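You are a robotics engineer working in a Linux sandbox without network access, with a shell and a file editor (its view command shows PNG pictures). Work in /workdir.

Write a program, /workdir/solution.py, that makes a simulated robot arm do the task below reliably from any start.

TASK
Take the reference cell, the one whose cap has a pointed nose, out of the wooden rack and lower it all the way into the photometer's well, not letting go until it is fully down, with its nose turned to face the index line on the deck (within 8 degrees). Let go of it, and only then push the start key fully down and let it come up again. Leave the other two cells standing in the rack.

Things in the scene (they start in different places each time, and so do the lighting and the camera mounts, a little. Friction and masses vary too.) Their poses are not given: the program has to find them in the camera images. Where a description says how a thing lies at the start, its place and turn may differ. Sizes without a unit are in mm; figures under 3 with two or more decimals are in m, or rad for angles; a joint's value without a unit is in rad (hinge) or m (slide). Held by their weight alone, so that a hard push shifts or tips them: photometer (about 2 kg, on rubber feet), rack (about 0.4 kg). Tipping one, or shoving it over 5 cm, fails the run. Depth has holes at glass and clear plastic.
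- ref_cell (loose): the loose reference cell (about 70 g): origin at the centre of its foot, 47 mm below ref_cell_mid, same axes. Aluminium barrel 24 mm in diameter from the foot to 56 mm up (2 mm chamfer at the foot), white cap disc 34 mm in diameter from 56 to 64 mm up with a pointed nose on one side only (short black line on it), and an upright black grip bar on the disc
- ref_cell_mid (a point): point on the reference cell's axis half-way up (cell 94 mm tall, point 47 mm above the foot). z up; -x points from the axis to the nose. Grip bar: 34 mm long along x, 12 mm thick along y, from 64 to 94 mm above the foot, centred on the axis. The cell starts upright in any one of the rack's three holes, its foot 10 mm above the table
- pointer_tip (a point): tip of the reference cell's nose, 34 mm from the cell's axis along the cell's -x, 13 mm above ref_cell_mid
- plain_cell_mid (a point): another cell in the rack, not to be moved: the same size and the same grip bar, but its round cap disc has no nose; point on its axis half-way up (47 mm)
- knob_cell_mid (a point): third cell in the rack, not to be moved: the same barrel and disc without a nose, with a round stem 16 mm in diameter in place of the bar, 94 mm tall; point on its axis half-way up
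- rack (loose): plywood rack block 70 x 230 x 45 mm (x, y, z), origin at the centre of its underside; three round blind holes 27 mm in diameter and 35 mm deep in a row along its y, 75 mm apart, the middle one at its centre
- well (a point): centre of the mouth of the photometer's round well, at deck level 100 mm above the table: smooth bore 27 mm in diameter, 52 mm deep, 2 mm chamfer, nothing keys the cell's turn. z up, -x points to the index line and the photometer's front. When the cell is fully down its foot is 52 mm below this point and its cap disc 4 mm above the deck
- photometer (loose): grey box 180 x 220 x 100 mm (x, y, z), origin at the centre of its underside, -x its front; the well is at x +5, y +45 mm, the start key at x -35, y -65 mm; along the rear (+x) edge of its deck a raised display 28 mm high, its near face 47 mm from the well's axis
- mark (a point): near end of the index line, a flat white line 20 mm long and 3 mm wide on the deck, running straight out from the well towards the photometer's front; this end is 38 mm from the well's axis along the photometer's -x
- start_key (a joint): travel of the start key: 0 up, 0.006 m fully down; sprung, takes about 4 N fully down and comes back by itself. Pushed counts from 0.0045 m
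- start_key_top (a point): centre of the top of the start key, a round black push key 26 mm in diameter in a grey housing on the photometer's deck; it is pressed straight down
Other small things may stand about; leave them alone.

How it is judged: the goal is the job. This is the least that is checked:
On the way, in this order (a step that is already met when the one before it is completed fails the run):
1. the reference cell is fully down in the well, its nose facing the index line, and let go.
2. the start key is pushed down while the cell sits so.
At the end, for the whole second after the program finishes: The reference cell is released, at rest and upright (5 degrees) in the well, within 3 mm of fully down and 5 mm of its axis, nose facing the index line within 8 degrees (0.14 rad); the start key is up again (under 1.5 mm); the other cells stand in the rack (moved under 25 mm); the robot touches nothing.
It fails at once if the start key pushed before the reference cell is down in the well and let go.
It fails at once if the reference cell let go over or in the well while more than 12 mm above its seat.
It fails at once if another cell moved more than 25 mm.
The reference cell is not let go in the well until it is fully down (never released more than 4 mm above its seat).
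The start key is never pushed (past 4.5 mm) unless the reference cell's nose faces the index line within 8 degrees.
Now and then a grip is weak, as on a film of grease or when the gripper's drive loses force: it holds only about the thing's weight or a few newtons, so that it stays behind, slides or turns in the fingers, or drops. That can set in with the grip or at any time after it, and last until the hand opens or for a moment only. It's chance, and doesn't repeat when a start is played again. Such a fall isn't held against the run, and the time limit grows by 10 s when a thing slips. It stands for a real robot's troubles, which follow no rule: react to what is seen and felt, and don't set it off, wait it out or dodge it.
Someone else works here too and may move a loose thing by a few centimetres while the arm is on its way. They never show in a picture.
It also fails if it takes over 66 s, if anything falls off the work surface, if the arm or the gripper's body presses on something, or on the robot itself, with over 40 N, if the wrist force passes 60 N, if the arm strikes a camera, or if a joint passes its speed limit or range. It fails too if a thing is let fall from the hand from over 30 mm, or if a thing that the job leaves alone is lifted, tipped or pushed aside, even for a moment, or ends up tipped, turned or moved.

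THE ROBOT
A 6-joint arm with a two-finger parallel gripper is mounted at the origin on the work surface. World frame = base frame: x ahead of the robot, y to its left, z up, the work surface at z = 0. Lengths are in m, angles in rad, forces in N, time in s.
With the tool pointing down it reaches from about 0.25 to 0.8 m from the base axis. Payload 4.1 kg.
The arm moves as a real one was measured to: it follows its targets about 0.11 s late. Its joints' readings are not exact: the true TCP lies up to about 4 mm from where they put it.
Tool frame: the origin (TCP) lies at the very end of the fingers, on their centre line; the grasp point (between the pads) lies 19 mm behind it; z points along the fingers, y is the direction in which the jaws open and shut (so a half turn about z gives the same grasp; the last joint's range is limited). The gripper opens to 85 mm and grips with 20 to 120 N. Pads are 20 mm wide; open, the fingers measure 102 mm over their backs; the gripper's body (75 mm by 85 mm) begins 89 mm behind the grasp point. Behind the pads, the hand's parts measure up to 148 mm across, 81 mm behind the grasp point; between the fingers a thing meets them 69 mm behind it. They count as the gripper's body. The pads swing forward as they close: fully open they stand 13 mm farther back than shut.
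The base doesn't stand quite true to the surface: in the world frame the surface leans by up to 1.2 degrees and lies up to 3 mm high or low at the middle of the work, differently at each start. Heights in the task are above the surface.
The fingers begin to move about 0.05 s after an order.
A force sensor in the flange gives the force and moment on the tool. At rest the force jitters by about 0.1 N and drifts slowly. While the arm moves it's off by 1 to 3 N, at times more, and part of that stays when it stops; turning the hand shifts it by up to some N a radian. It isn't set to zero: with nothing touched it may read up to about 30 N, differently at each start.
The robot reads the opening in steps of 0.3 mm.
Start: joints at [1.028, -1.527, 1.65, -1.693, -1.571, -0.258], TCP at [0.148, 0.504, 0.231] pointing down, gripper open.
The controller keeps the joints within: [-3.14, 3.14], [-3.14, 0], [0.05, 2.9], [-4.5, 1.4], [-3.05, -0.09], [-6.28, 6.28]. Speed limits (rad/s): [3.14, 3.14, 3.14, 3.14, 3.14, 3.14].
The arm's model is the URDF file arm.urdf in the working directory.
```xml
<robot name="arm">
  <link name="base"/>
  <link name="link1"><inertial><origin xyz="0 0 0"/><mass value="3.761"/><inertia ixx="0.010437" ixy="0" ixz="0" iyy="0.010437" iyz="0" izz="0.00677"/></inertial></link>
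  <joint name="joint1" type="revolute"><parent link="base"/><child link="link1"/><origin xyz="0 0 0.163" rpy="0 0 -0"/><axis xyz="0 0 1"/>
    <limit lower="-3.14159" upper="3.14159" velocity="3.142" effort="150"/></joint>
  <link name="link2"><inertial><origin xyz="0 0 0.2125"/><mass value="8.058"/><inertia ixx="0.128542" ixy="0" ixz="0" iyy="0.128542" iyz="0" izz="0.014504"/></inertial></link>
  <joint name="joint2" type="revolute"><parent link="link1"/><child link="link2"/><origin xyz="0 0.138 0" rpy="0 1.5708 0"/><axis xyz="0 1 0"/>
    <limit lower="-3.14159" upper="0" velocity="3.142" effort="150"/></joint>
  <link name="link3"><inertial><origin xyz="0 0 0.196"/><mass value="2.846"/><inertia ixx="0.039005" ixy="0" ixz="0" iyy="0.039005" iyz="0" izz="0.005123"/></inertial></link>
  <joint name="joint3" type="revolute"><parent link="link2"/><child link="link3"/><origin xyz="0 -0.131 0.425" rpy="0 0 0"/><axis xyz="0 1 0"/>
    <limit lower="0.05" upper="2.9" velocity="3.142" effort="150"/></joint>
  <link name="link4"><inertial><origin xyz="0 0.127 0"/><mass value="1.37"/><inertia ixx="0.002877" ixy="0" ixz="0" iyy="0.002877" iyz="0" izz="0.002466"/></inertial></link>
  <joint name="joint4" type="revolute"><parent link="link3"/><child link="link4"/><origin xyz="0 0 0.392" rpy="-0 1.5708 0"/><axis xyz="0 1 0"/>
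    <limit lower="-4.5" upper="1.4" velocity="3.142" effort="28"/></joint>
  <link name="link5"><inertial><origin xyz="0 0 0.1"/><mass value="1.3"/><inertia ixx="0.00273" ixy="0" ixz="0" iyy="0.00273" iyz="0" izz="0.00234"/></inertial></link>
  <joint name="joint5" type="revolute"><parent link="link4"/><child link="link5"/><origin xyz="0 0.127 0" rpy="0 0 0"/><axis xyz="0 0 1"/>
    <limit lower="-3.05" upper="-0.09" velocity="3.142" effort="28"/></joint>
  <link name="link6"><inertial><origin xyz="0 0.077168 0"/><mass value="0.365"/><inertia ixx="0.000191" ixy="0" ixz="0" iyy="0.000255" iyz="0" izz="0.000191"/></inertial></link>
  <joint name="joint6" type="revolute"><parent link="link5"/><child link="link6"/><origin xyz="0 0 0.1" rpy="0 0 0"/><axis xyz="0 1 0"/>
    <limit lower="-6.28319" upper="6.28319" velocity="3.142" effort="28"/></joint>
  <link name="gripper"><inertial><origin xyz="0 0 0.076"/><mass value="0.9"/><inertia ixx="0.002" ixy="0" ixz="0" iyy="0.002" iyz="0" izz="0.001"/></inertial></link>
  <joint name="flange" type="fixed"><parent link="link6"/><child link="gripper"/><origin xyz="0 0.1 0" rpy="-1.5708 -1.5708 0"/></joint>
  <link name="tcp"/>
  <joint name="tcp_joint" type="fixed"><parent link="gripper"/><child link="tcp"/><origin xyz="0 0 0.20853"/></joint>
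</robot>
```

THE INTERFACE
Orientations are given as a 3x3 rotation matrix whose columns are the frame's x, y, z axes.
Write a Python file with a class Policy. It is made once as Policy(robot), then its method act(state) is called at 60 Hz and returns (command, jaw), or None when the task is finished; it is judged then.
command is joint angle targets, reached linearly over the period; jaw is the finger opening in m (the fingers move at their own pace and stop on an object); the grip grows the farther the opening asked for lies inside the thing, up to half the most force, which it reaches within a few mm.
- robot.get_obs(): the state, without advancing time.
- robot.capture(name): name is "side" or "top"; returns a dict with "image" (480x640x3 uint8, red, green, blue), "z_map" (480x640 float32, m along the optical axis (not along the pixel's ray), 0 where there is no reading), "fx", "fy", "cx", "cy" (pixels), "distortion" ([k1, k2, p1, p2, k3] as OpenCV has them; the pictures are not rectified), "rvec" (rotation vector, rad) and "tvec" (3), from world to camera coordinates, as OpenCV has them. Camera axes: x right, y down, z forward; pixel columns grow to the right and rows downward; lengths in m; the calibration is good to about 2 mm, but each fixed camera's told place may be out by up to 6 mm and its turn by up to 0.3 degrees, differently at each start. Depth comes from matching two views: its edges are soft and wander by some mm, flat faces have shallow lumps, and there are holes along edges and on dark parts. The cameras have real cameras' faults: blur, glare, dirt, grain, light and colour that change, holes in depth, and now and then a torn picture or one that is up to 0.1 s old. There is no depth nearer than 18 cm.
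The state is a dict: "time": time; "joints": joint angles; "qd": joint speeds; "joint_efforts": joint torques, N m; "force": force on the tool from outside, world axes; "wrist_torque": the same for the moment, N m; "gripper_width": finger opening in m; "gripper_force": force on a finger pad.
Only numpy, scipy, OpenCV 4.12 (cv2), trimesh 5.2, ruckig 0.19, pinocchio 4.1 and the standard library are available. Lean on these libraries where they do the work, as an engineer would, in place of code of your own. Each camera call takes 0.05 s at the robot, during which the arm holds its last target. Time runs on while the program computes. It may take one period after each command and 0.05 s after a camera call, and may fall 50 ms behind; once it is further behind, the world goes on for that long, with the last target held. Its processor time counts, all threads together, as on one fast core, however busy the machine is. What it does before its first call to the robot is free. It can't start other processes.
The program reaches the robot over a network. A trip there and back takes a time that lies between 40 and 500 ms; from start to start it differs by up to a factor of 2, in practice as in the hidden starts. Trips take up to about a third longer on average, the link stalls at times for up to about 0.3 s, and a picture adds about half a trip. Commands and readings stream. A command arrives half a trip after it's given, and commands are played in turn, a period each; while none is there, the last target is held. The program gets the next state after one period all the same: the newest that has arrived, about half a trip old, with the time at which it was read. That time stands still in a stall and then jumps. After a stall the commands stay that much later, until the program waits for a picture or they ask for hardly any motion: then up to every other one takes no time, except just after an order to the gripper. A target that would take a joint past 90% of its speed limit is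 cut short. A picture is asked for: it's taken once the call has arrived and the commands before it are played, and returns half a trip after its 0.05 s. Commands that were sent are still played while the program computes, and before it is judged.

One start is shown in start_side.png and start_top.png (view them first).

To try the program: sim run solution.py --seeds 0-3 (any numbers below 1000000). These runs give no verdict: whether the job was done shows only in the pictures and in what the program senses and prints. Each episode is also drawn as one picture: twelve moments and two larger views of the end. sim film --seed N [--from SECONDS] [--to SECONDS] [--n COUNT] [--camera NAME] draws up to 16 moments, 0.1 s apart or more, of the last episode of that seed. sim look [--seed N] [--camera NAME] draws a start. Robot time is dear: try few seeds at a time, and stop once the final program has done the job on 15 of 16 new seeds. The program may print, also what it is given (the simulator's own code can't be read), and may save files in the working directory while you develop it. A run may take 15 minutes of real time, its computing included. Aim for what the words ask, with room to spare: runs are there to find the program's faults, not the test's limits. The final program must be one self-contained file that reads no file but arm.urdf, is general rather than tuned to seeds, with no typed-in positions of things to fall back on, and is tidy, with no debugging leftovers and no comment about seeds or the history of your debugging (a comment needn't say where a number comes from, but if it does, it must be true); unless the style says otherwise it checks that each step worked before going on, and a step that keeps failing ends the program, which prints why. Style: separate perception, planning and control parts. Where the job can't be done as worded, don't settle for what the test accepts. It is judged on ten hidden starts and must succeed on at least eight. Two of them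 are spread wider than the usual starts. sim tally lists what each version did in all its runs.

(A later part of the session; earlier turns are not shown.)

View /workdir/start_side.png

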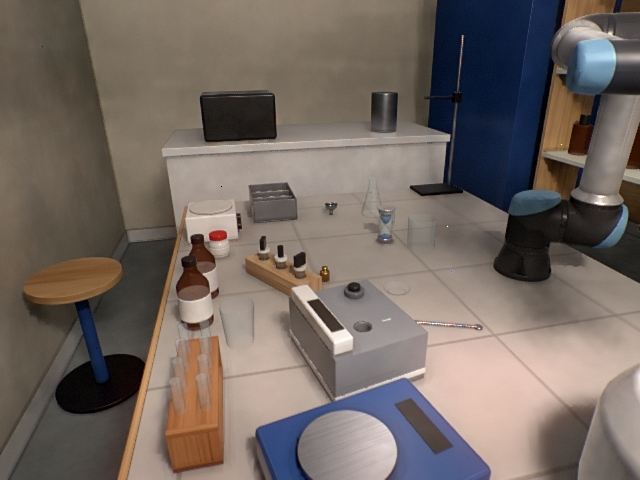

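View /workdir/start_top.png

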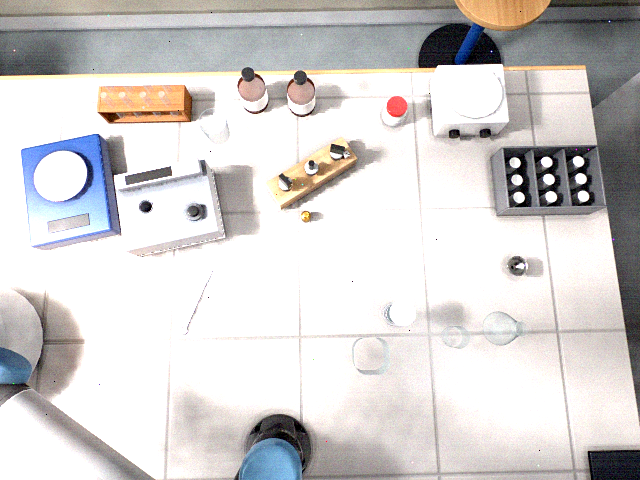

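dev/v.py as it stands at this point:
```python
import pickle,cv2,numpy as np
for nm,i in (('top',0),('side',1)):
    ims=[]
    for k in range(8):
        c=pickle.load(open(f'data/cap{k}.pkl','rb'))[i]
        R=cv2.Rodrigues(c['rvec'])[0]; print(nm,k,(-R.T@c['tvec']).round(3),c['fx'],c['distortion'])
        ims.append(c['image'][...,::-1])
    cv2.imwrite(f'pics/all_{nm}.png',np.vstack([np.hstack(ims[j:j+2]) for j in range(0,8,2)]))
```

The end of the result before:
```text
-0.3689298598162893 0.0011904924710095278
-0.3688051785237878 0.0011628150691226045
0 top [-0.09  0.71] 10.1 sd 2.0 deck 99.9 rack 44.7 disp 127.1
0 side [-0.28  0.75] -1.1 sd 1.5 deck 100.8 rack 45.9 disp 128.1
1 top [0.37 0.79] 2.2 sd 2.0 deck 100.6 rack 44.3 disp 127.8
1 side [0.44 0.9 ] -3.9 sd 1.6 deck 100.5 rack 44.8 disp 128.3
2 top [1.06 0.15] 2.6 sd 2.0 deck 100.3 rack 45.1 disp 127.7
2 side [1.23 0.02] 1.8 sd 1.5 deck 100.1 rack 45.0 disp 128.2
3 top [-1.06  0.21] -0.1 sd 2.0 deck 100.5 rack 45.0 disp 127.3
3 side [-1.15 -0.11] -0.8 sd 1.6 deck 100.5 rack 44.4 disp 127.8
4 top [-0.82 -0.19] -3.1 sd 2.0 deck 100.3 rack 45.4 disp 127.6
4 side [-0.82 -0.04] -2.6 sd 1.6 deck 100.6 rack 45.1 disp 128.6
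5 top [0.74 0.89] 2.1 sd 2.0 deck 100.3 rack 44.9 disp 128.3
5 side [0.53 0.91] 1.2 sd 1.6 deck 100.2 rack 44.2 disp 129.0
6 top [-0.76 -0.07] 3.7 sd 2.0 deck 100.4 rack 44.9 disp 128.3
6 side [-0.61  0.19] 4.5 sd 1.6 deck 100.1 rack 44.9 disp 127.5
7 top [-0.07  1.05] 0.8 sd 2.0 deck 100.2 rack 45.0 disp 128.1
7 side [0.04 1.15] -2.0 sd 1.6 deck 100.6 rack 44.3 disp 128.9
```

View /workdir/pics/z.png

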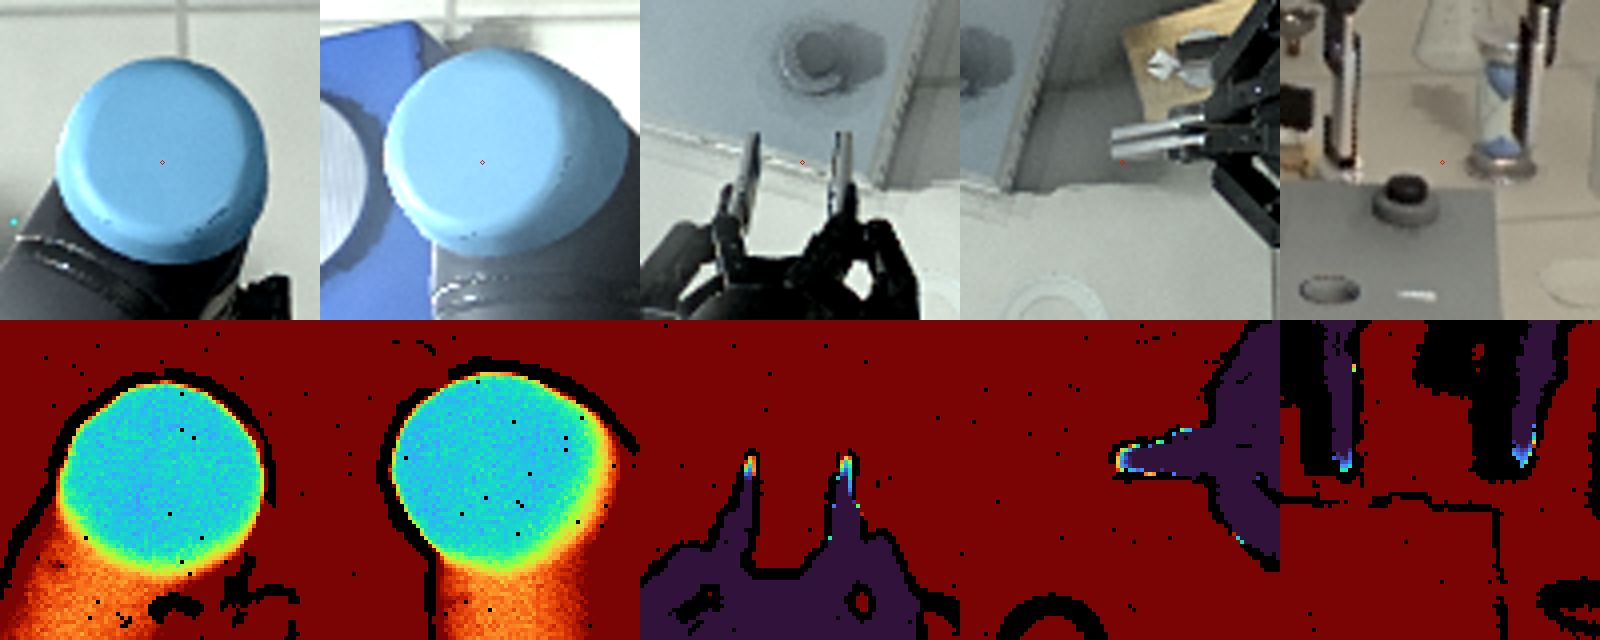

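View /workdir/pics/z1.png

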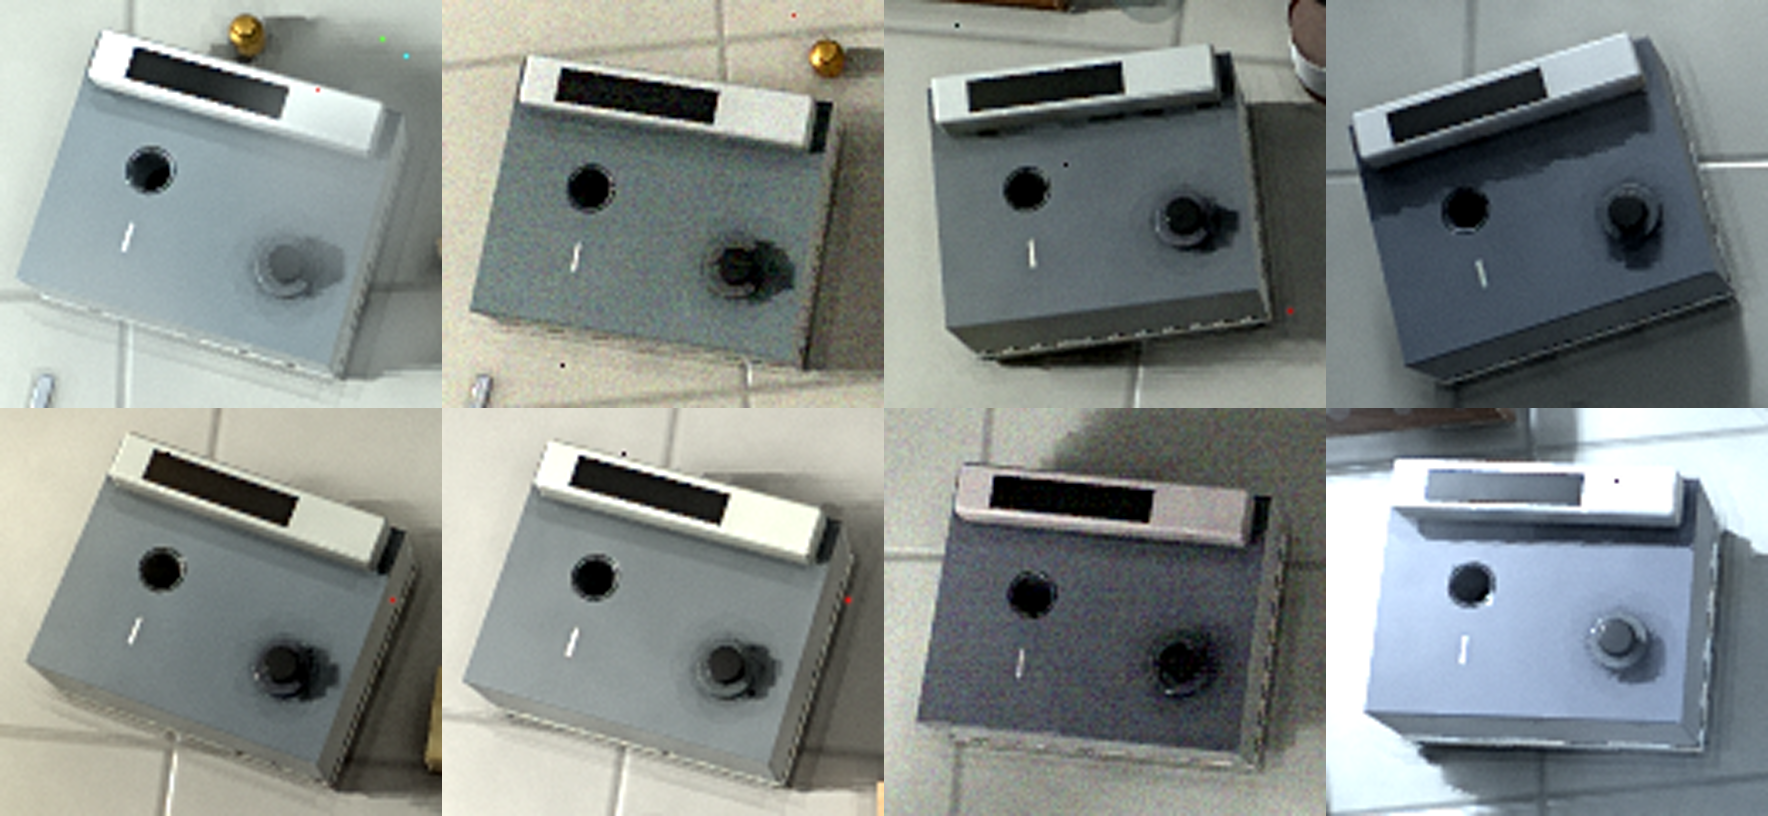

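```bash
cd /workdir; cat > dev/perc.py <<'E'
import cv2
import numpy as np
import pinocchio as pin
import ruckig
from scipy.optimize import least_squares
from scipy.spatial.transform import Rotation

cv2.setNumThreads(1)

# ----------------------------------------------------------------------------------------------
# Geometry (m). A pose is a 4x4 matrix; the bench frame has the work surface at z = 0.
# ----------------------------------------------------------------------------------------------
CELL_HEIGHT, BARREL_RADIUS = 0.094, 0.012
DISC_RADIUS, DISC_BOTTOM, DISC_TOP = 0.017, 0.056, 0.064
BAR_LENGTH, BAR_THICKNESS = 0.034, 0.012
NOSE_TIP, NOSE_CENTRE = 0.034, 0.024
RACK_SIZE = (0.070, 0.230, 0.045)
RACK_HOLES, RACK_FLOOR = (-0.075, 0.0, 0.075), 0.010
PHOTOMETER_SIZE = (0.180, 0.220, 0.100)
DECK, DISPLAY_TOP, DISPLAY_FRONT = 0.100, 0.128, 0.052
WELL, WELL_RADIUS, WELL_DEPTH = (0.005, 0.045), 0.0135, 0.052
SEAT = DECK - WELL_DEPTH
KEY, KEY_TRAVEL = (-0.035, -0.065), 0.006
INDEX_LINE = ((WELL[0] - 0.058, WELL[0] - 0.038), (WELL[1] - 0.0015, WELL[1] + 0.0015))
# Measured in the camera pictures:
DISPLAY_WINDOW = ((0.059, 0.081), (-0.035, 0.075))
CAP_RADIUS, CAP_RIM_DROP, CAP_BEHIND_TCP = 0.038, 0.007, 0.362


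def pose(x=0.0, y=0.0, z=0.0, yaw=0.0, pitch=0.0, roll=0.0):
    matrix = np.eye(4)
    matrix[:3, :3] = pin.rpy.rpyToMatrix(float(roll), float(pitch), float(yaw))
    matrix[:3, 3] = x, y, z
    return matrix


def transform(matrix, points):
    return np.asarray(points) @ matrix[:3, :3].T + matrix[:3, 3]


def yaw_of(matrix):
    return np.arctan2(matrix[1, 0], matrix[0, 0])


def wrap(angle):
    return (angle + np.pi) % (2 * np.pi) - np.pi


def lattice(*axes):
    return np.stack(np.meshgrid(*axes, indexing="ij"), -1).reshape(-1, len(axes))


def ring(radius, heights, x=0.0, y=0.0, count=20):
    angle, z = lattice(np.linspace(0, 2 * np.pi, count, endpoint=False), heights).T
    return np.c_[x + radius * np.cos(angle), y + radius * np.sin(angle), z]


def span(half, step):
    count = round(half / step)
    return np.arange(-count, count + 1) * step


class Failure(Exception):
    """A step did not work."""


# ----------------------------------------------------------------------------------------------
# Perception
# ----------------------------------------------------------------------------------------------
class Camera:
    """A fixed camera, placed in the bench frame by fitting a plane to the work surface."""

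    def __init__(self, shot):
        self.matrix = np.array([[shot["fx"], 0, shot["cx"]], [0, shot["fy"], shot["cy"]], [0, 0, 1]])
        self.distortion = np.asarray(shot["distortion"], float)
        rows, columns = shot["z_map"].shape
        pixels = lattice(np.arange(rows), np.arange(columns))[:, None, ::-1].astype(np.float32)
        rays = cv2.undistortPoints(pixels, self.matrix, self.distortion).reshape(rows, columns, 2)
        rays = np.dstack([rays, np.ones((rows, columns))])
        from_world = np.eye(4)
        from_world[:3, :3] = Rotation.from_rotvec(np.ravel(shot["rvec"])).as_matrix()
        from_world[:3, 3] = np.ravel(shot["tvec"])
        cloud = (rays * shot["z_map"][..., None])[::3, ::3].reshape(-1, 3)
        self.bench_in_world = self._fit_surface(transform(np.linalg.inv(from_world), cloud))
        self.from_bench = from_world @ self.bench_in_world
        self.position = np.linalg.inv(self.from_bench)[:3, 3]
        self.rays = (rays @ self.from_bench[:3, :3]).astype(np.float32)

    @staticmethod
    def _fit_surface(cloud):
        cloud = cloud[(np.hypot(*cloud[:, :2].T) < 0.8) & (cloud[:, 0] > 0.15)]
        design = np.c_[cloud[:, :2], np.ones(len(cloud))]
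        plane = np.zeros(3)
        for band in (0.025, 0.015, 0.008, 0.005, 0.004):
            near = np.abs(cloud[:, 2] - design @ plane) < band
            if near.sum() < 500:
                raise Failure("the work surface is not in view")
            plane = np.linalg.lstsq(design[near], cloud[near, 2], rcond=None)[0]
        return pose(z=plane[2], pitch=-np.arctan(plane[0]), roll=np.arctan(plane[1]))

    def project(self, points):
        local = transform(self.from_bench, points).reshape(-1, 1, 3)
        return cv2.projectPoints(local, np.zeros(3), np.zeros(3), self.matrix, self.distortion)[0][:, 0]


class View:
    """The per-pixel median of three pictures, which removes tears and some grain."""

    def __init__(self, camera, shots):
        def median(key):
            a, b, c = (shot[key] for shot in shots)
            return np.maximum(np.minimum(a, b), np.minimum(np.maximum(a, b), c))

        self.camera = camera
        self.image = median("image").astype(np.float32)
        self.depth = np.where(median("z_map") > 0, median("z_map"), np.float32(np.nan))
        self.points = camera.rays * self.depth[..., None] + camera.position.astype(np.float32)

    def cloud(self):
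        return self.points[np.isfinite(self.depth)]

    def pixels_around(self, points, margin):
        """The pixels within `margin` pixels of the outline of some bench points."""
        hull = cv2.convexHull(np.round(self.camera.project(points)).astype(np.int32))
        mask = np.zeros(self.depth.shape, np.uint8)
        cv2.fillConvexPoly(mask, hull, 1)
        cv2.polylines(mask, [hull], True, 1, 2 * margin + 1)
        return np.argwhere(mask)[:, ::-1]


class HeightMap:
    """Heights above the bench on a grid, searched for the reliefs of known things."""

    STEP, ORIGIN, SHAPE = 0.003, np.array([0.0, -0.9]), (340, 600)

    def __init__(self, view):
        cloud = view.cloud()
        index = np.round((cloud[:, :2] - self.ORIGIN) / self.STEP).astype(int)
        inside = ((index > 0) & (index < np.array(self.SHAPE) - 1)).all(1) & (cloud[:, 2] < 0.25)
        heights = np.full(self.SHAPE, -1, np.float32)
        np.maximum.at(heights, tuple(index[inside].T), cloud[inside, 2])
        self.heights = heights

    def at(self, x, y):
        i = np.clip(((x - self.ORIGIN[0]) / self.STEP + 0.5).astype(np.int32), 0, self.SHAPE[0] - 1)
        j = np.clip(((y - self.ORIGIN[1]) / self.STEP + 0.5).astype(np.int32), 0, self.SHAPE[1] - 1)
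        return self.heights[i, j]

    def places(self, low, high, stride):
        """Grid places within the arm's reach whose height lies in a band."""
        heights = self.heights[::stride, ::stride]
        places = np.argwhere((heights > low) & (heights < high)) * stride * self.STEP + self.ORIGIN
        return places[np.hypot(*places.T) < 0.85]

    def best(self, relief, places, yaws, tolerance):
        """The (x, y, yaw) at which most points of a relief match the map, and their share."""
        if not len(places):
            return np.zeros(3), 0.0
        places = places.astype(np.float32)
        scores = []
        for yaw in yaws:
            x, y, z = transform(pose(yaw=yaw), relief).astype(np.float32).T
            seen = self.at(places[:, :1] + x, places[:, 1:] + y)
            match = np.maximum(1 - ((seen - z) / tolerance) ** 2, 0)
            scores.append(np.where(seen < -0.5, 0.4, match).mean(1))
        turn, place = np.unravel_index(np.argmax(scores), np.shape(scores))
        return np.r_[places[place], yaws[turn]], float(np.max(scores))

    def search(self, relief, places, yaws, tolerance):
        rough, _ = self.best(relief[::3], places, yaws, tolerance)
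        nearby = rough[:2] + lattice(span(0.010, 0.002), span(0.010, 0.002))
        return self.best(relief, nearby, rough[2] + span(0.14, 0.02), tolerance)


def photometer_relief():
    x, y = lattice(span(0.098, 0.014), span(0.119, 0.017)).T
    on_box = (np.abs(x) < PHOTOMETER_SIZE[0] / 2) & (np.abs(y) < PHOTOMETER_SIZE[1] / 2)
    return np.c_[x, y, on_box * np.where(x > DISPLAY_FRONT, DISPLAY_TOP, DECK)]


def rack_relief():
    x, y = lattice(span(0.045, 0.009), span(0.126, 0.009)).T
    on_block = (np.abs(x) < RACK_SIZE[0] / 2) & (np.abs(y) < RACK_SIZE[1] / 2)
    from_hole = np.hypot(x[:, None], y[:, None] - RACK_HOLES).min(1)
    return np.c_[x, y, on_block * RACK_SIZE[2]][from_hole > 0.022]


def standing_relief(foot, ground):
    """The reference cell from above, standing with its foot at a height amid level ground."""
    x, y = lattice(span(0.033, 0.003), span(0.033, 0.003)).T
    z = np.full(len(x), ground)
    nose = np.abs(x + NOSE_CENTRE) + np.abs(y) < NOSE_TIP - NOSE_CENTRE
    z[nose | (np.hypot(x, y) < DISC_RADIUS)] = foot + DISC_TOP
    z[(np.abs(x) < BAR_LENGTH / 2) & (np.abs(y) < BAR_THICKNESS / 2)] = foot + CELL_HEIGHT
    z = cv2.GaussianBlur(z.reshape(23, 23), (0, 0), 1.0).ravel()
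    return np.c_[x, y, z][np.hypot(x, y) < 0.034]


def coverage(camera, vertices, pixels):
    """How much of each pixel the blurred silhouette of a convex solid covers."""
    corners = camera.project(vertices)
    hull = corners[cv2.convexHull(corners.astype(np.float32), returnPoints=False)[:, 0]]
    edges = np.roll(hull, -1, 0) - hull
    normals = np.c_[edges[:, 1], -edges[:, 0]] / np.linalg.norm(edges, axis=1)[:, None]
    outside = pixels @ normals.T - (hull * normals).sum(1)
    return 0.5 - 0.5 * np.tanh(outside.max(1) / 0.8)


class Patch:
    """A piece of picture, explained as convex solids of plain colour before a shaded ground."""

    def __init__(self, view, solids, start, margin):
        self.camera, self.solids = view.camera, solids
        self.pixels = view.pixels_around(transform(start, np.vstack(solids)), margin)
        if len(self.pixels) < 30:
            raise Failure("a thing lies outside the picture")
        self.colours = np.sqrt(view.image[self.pixels[:, 1], self.pixels[:, 0]])
        self.ground = np.c_[np.ones(len(self.pixels)), (self.pixels - self.pixels.mean(0)) / 10]
        self.spread = np.linalg.norm(self._unexplained(self.ground))

    def _unexplained(self, layers):
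        normal = layers.T @ layers + 1e-3 * np.eye(layers.shape[1])
        return (self.colours - layers @ np.linalg.solve(normal, layers.T @ self.colours)).ravel()

    def residual(self, placed):
        layers = self.ground
        for solid in self.solids:
            cover = coverage(self.camera, transform(placed, solid), self.pixels)[:, None]
            layers = np.c_[layers * (1 - cover), cover]
        return self._unexplained(layers)


def fit_patches(patches, place, scales, starts):
    """Parameters of `place` (they give a pose) that best explain the patches, and the share explained."""
    scales = np.asarray(scales)

    def residual(scaled):
        placed = place(scaled * scales)
        return np.concatenate([patch.residual(placed) / patch.spread for patch in patches])

    start = min(starts, key=lambda values: np.sum(residual(values / scales) ** 2)) / scales
    fit = least_squares(lambda step: residual(start + step - 1), np.ones(len(scales)),
                        diff_step=0.05, xtol=0.01, ftol=1e-4, max_nfev=15)
    return (start + fit.x - 1) * scales, 1 - 2 * fit.cost / len(patches)


BARREL = ring(BARREL_RADIUS, (0.001, DISC_BOTTOM))
DISC = ring(DISC_RADIUS, (DISC_BOTTOM, DISC_TOP))
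NOSE = np.array([(-NOSE_CENTRE + (NOSE_TIP - NOSE_CENTRE) * a, (NOSE_TIP - NOSE_CENTRE) * b, z)
                 for a, b in ((-1, 0), (0, 1), (1, 0), (0, -1)) for z in (DISC_BOTTOM, DISC_TOP)])
BAR = lattice((-BAR_LENGTH / 2, BAR_LENGTH / 2), (-BAR_THICKNESS / 2, BAR_THICKNESS / 2),
              (DISC_TOP, CELL_HEIGHT))
BAR_TOP = BAR[BAR[:, 2] > DISC_TOP]


def refine_photometer(view, rough, reach):
    """Fit the index line and the display's window in a colour picture."""
    line, window = lattice(*INDEX_LINE, (DECK,)), lattice(*DISPLAY_WINDOW, (DISPLAY_TOP,))

    def place(values):
        return rough @ pose(values[0], values[1], yaw=values[2])

    starts = lattice(span(reach, reach / 2), span(reach, reach / 2), span(0.03, 0.03))
    for margin in (5, 3):
        around = rough if len(starts) > 1 else place(starts[0])
        patches = [Patch(view, [solid], around, margin) for solid in (line, window)]
        values, quality = fit_patches(patches, place, (0.001, 0.001, 0.01), starts)
        starts = [values]
    return place(values), quality


def find_photometer(view, heights):
    (x, y, yaw), share = heights.search(photometer_relief(), heights.places(0.09, 0.11, 3),
                                        span(np.pi, np.pi / 18), 0.012)
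    found, quality = refine_photometer(view, pose(x, y, yaw=yaw), 0.004)
    print('  phot', round(share,2), round(quality,2), (found[:2,3]-(x,y)).round(4), round(np.degrees(wrap(yaw_of(found)-yaw)),1))
    return found


def find_rack(heights):
    (x, y, yaw), share = heights.search(rack_relief(), heights.places(0.03, 0.11, 3),
                                        span(np.pi / 2, np.pi / 18), 0.012)
    print('  rack', round(share,2))
    return pose(x, y, yaw=yaw)


def find_standing_cell(view, heights, spot, ground):
    """Pose of the reference cell if it stands with its foot near a spot, else None."""
    foot = spot[2]
    relief = standing_relief(foot, ground)
    places = spot[:2] + lattice(span(0.008, 0.002), span(0.008, 0.002))
    (x, y, yaw), share = heights.best(relief, places, span(np.pi, np.pi / 24), 0.015)
    rough = pose(x, y, foot, yaw)
    patch = Patch(view, [NOSE, DISC, BAR, BAR_TOP], rough, 3)
    values, quality = fit_patches([patch], lambda v: rough @ pose(v[0], v[1], yaw=v[2]), (0.001, 0.001, 0.04),
                                  lattice(span(0.003, 0.003), span(0.003, 0.003), span(0.15, 0.15)))
    cell = rough @ pose(values[0], values[1], yaw=values[2])
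    probe = ring(0.004, (0,), x=-NOSE_CENTRE - 0.001, count=8)
    rise = [heights.at(*transform(rough @ pose(yaw=a), probe)[:, :2].T) for a in (0,np.pi,1.57,-1.57)]
    rise = [np.median(r[r>-.5])-ground for r in rise]
    print('   cell', round(share,2), round(quality,2), values.round(4), np.round(rise,3))
    return cell, rise[0]
E
cat > dev/t1.py <<'E'
import sys,pickle,time; sys.path.insert(0,'dev')
from perc import *
def draw(view,T,solids,c,half,s):
    u,v=view.camera.project(transform(T,[c]))[0].round().astype(int)
    im=cv2.resize(view.image[v-half:v+half,u-half:u+half,::-1].astype(np.uint8),None,fx=s,fy=s,interpolation=cv2.INTER_CUBIC)
    for so in solids:
        p=(view.camera.project(transform(T,so))-(u-half,v-half)+.5)*s-.5
        cv2.polylines(im,[cv2.convexHull(p.round().astype(np.int32))],True,(0,0,255),1)
    return im
if __name__=='__main__':
  A=[];B=[]
  for k in range(8):
    cs=pickle.load(open(f'data/cap{k}.pkl','rb')); print(k)
    t=time.process_time(); cam=Camera(cs[0]); v=View(cam,cs[::2]); H=HeightMap(v); t1=time.process_time()
    P=find_photometer(v,H); t2=time.process_time(); R=find_rack(H); t3=time.process_time()
    c=max([find_standing_cell(v,H,transform(R,[0,y,RACK_FLOOR]),.045) for y in RACK_HOLES],key=lambda a:a[1])[0]
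    print(np.diff([t,t1,t2,t3,time.process_time()]).round(2),P[:2,3].round(3),np.degrees(yaw_of(P)).round(),c[:2,3].round(3),transform(np.linalg.inv(R),c[:3,3]).round(4))
    L=transform(np.linalg.inv(P),v.cloud()); r=np.hypot(*(L[:,:2]-KEY).T); print('key',np.median(L[r<.007,2]),np.median(L[(r>.016)&(r<.019),2]))
    A.append(draw(v,P,[lattice(*INDEX_LINE,(DECK,)),lattice(*DISPLAY_WINDOW,(DISPLAY_TOP,)),ring(.0155,(DECK,),*WELL),ring(.013,(.124,),*KEY),lattice((-.09,.09),(-.11,.11),(.1,))],(0,0,.1),58,4))
    B.append(draw(v,c,[NOSE,DISC,BAR,BAR_TOP],(0,0,.07),19,12))
  for n,X in (('z1',A),('z2',B)): cv2.imwrite(f'pics/{n}.png',np.vstack([np.hstack(X[:4]),np.hstack(X[4:])]))
E
OMP_NUM_THREADS=1 python dev/t1.py
```

View /workdir/pics/z1.png

View /workdir/pics/z2.png

```text
0
  phot 0.82 0.4 [0.0015 0.0054] 2.7
  rack 0.72
   cell 0.84 0.38 [0.0024 0.001  0.0177] [ 0.002  0.001 -0.002  0.002]
   cell 0.83 0.72 [0.0009 0.0002 0.1152] [0.016 0.    0.001 0.   ]
   cell 0.79 0.69 [ 0.0029 -0.0021 -0.011 ] [0.029 0.003 0.002 0.002]
[0.27 0.12 0.05 0.35] [0.519 0.051] -15.0 [ 0.473 -0.146] [-0.0023  0.0724  0.01  ]
key 0.12068206071853638 0.1071091890335083
1
  phot 0.77 0.81 [0.0033 0.0186] 0.2
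  rack 0.71
   cell 0.79 0.44 [-0.0005 -0.      0.1426] [ 0.008 -0.001  0.001 -0.   ]
   cell 0.68 0.65 [ 0.0003 -0.0002  0.0508] [0.027 0.002 0.    0.012]
   cell 0.81 0.72 [ 0.003  -0.0004  0.1131] [ 0.026  0.    -0.    -0.001]
[0.21 0.16 0.04 0.24] [0.478 0.09 ] -14.0 [ 0.625 -0.243] [ 0.0034 -0.0032  0.01  ]
key 0.1257230043411255 0.11205017566680908
2
  phot 0.83 0.81 [0.0009 0.0027] -0.8
  rack 0.71
   cell 0.76 0.36 [0.0011 0.0006 0.2822] [0.009 0.002 0.001 0.   ]
   cell 0.73 0.65 [-0.0023  0.0031  0.0092] [0.021 0.003 0.002 0.002]
   cell 0.74 0.76 [ 0.0013 -0.0013  0.2353] [ 0.003  0.    -0.     0.003]
[0.08 0.12 0.04 0.33] [0.639 0.166] 12.0 [ 0.582 -0.265] [0.0042 0.0007 0.01  ]
key 0.12123924493789673 0.110198974609375
3
  phot 0.82 0.8 [0.001  0.0043] -0.1
  rack 0.73
   cell 0.74 0.64 [-0.0026  0.0006 -0.1433] [0.028 0.003 0.005 0.001]
   cell 0.82 0.39 [-0.0004 -0.0018 -0.0874] [ 0.003  0.     0.001 -0.001]
   cell 0.82 0.76 [ 0.0035  0.0004 -0.0052] [0.039 0.    0.002 0.   ]
[0.07 0.1  0.04 0.27] [0.533 0.212] 15.0 [ 0.522 -0.083] [0.0004 0.074  0.01  ]
key 0.12202370166778564 0.10875320434570312
4
  phot 0.81 0.85 [0.0004 0.008 ] 0.7
  rack 0.71
   cell 0.84 0.7 [0.003  0.0022 0.1195] [ 0.035 -0.001  0.002  0.001]
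   cell 0.76 0.71 [-0.0038 -0.0013  0.0477] [0.028 0.012 0.004 0.004]
   cell 0.83 0.27 [-0.0014  0.0014  0.3124] [0.006 0.001 0.001 0.002]
[0.07 0.11 0.04 0.3 ] [0.577 0.135] -15.0 [ 0.51  -0.212] [ 0.0022 -0.0733  0.01  ]
key 0.1224818229675293 0.11011403799057007
5
  phot 0.77 0.43 [0.0008 0.0091] 0.0
  rack 0.73
   cell 0.84 0.67 [-0.0011 -0.0001 -0.085 ] [ 0.027  0.012 -0.     0.002]
   cell 0.82 0.26 [-6.000e-04 -1.000e-04  3.596e-01] [ 0.003  0.002 -0.002  0.002]
   cell 0.83 0.72 [ 0.0002 -0.0004  0.0747] [ 0.02  -0.001  0.001 -0.   ]
[0.07 0.11 0.04 0.32] [0.563 0.145] -8.0 [ 0.451 -0.21 ] [ 0.003  -0.0749  0.01  ]
key 0.12203025817871094 0.11132979393005371
6
  phot 0.81 0.83 [0.0003 0.0097] 1.3
  rack 0.72
   cell 0.83 0.4 [-0.0027  0.0011  0.1181] [ 0.006 -0.001 -0.     0.001]
   cell 0.79 0.75 [ 0.0017  0.0004 -0.0205] [0.026 0.012 0.002 0.001]
   cell 0.8 0.77 [0.0027 0.0033 0.295 ] [ 0.016 -0.001 -0.     0.009]
[0.07 0.14 0.04 0.28] [0.515 0.155] -4.0 [ 0.528 -0.149] [ 0.0015 -0.0021  0.01  ]
key 0.12250947952270508 0.11099433898925781
7
  phot 0.78 0.18 [0.0001 0.0101] 0.6
  rack 0.75
   cell 0.82 0.78 [-0.001  -0.0017  0.0183] [0.029 0.012 0.002 0.   ]
   cell 0.8 0.82 [ 0.0004 -0.0031 -0.0362] [-0.    -0.     0.001 -0.001]
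   cell 0.82 0.34 [-0.0013 -0.0018  0.5625] [0.003 0.001 0.002 0.002]
[0.07 0.16 0.05 0.31] [0.637 0.191] -6.0 [ 0.439 -0.265] [ 0.0021 -0.0732  0.01  ]
key 0.12170922756195068 0.11115819215774536
```

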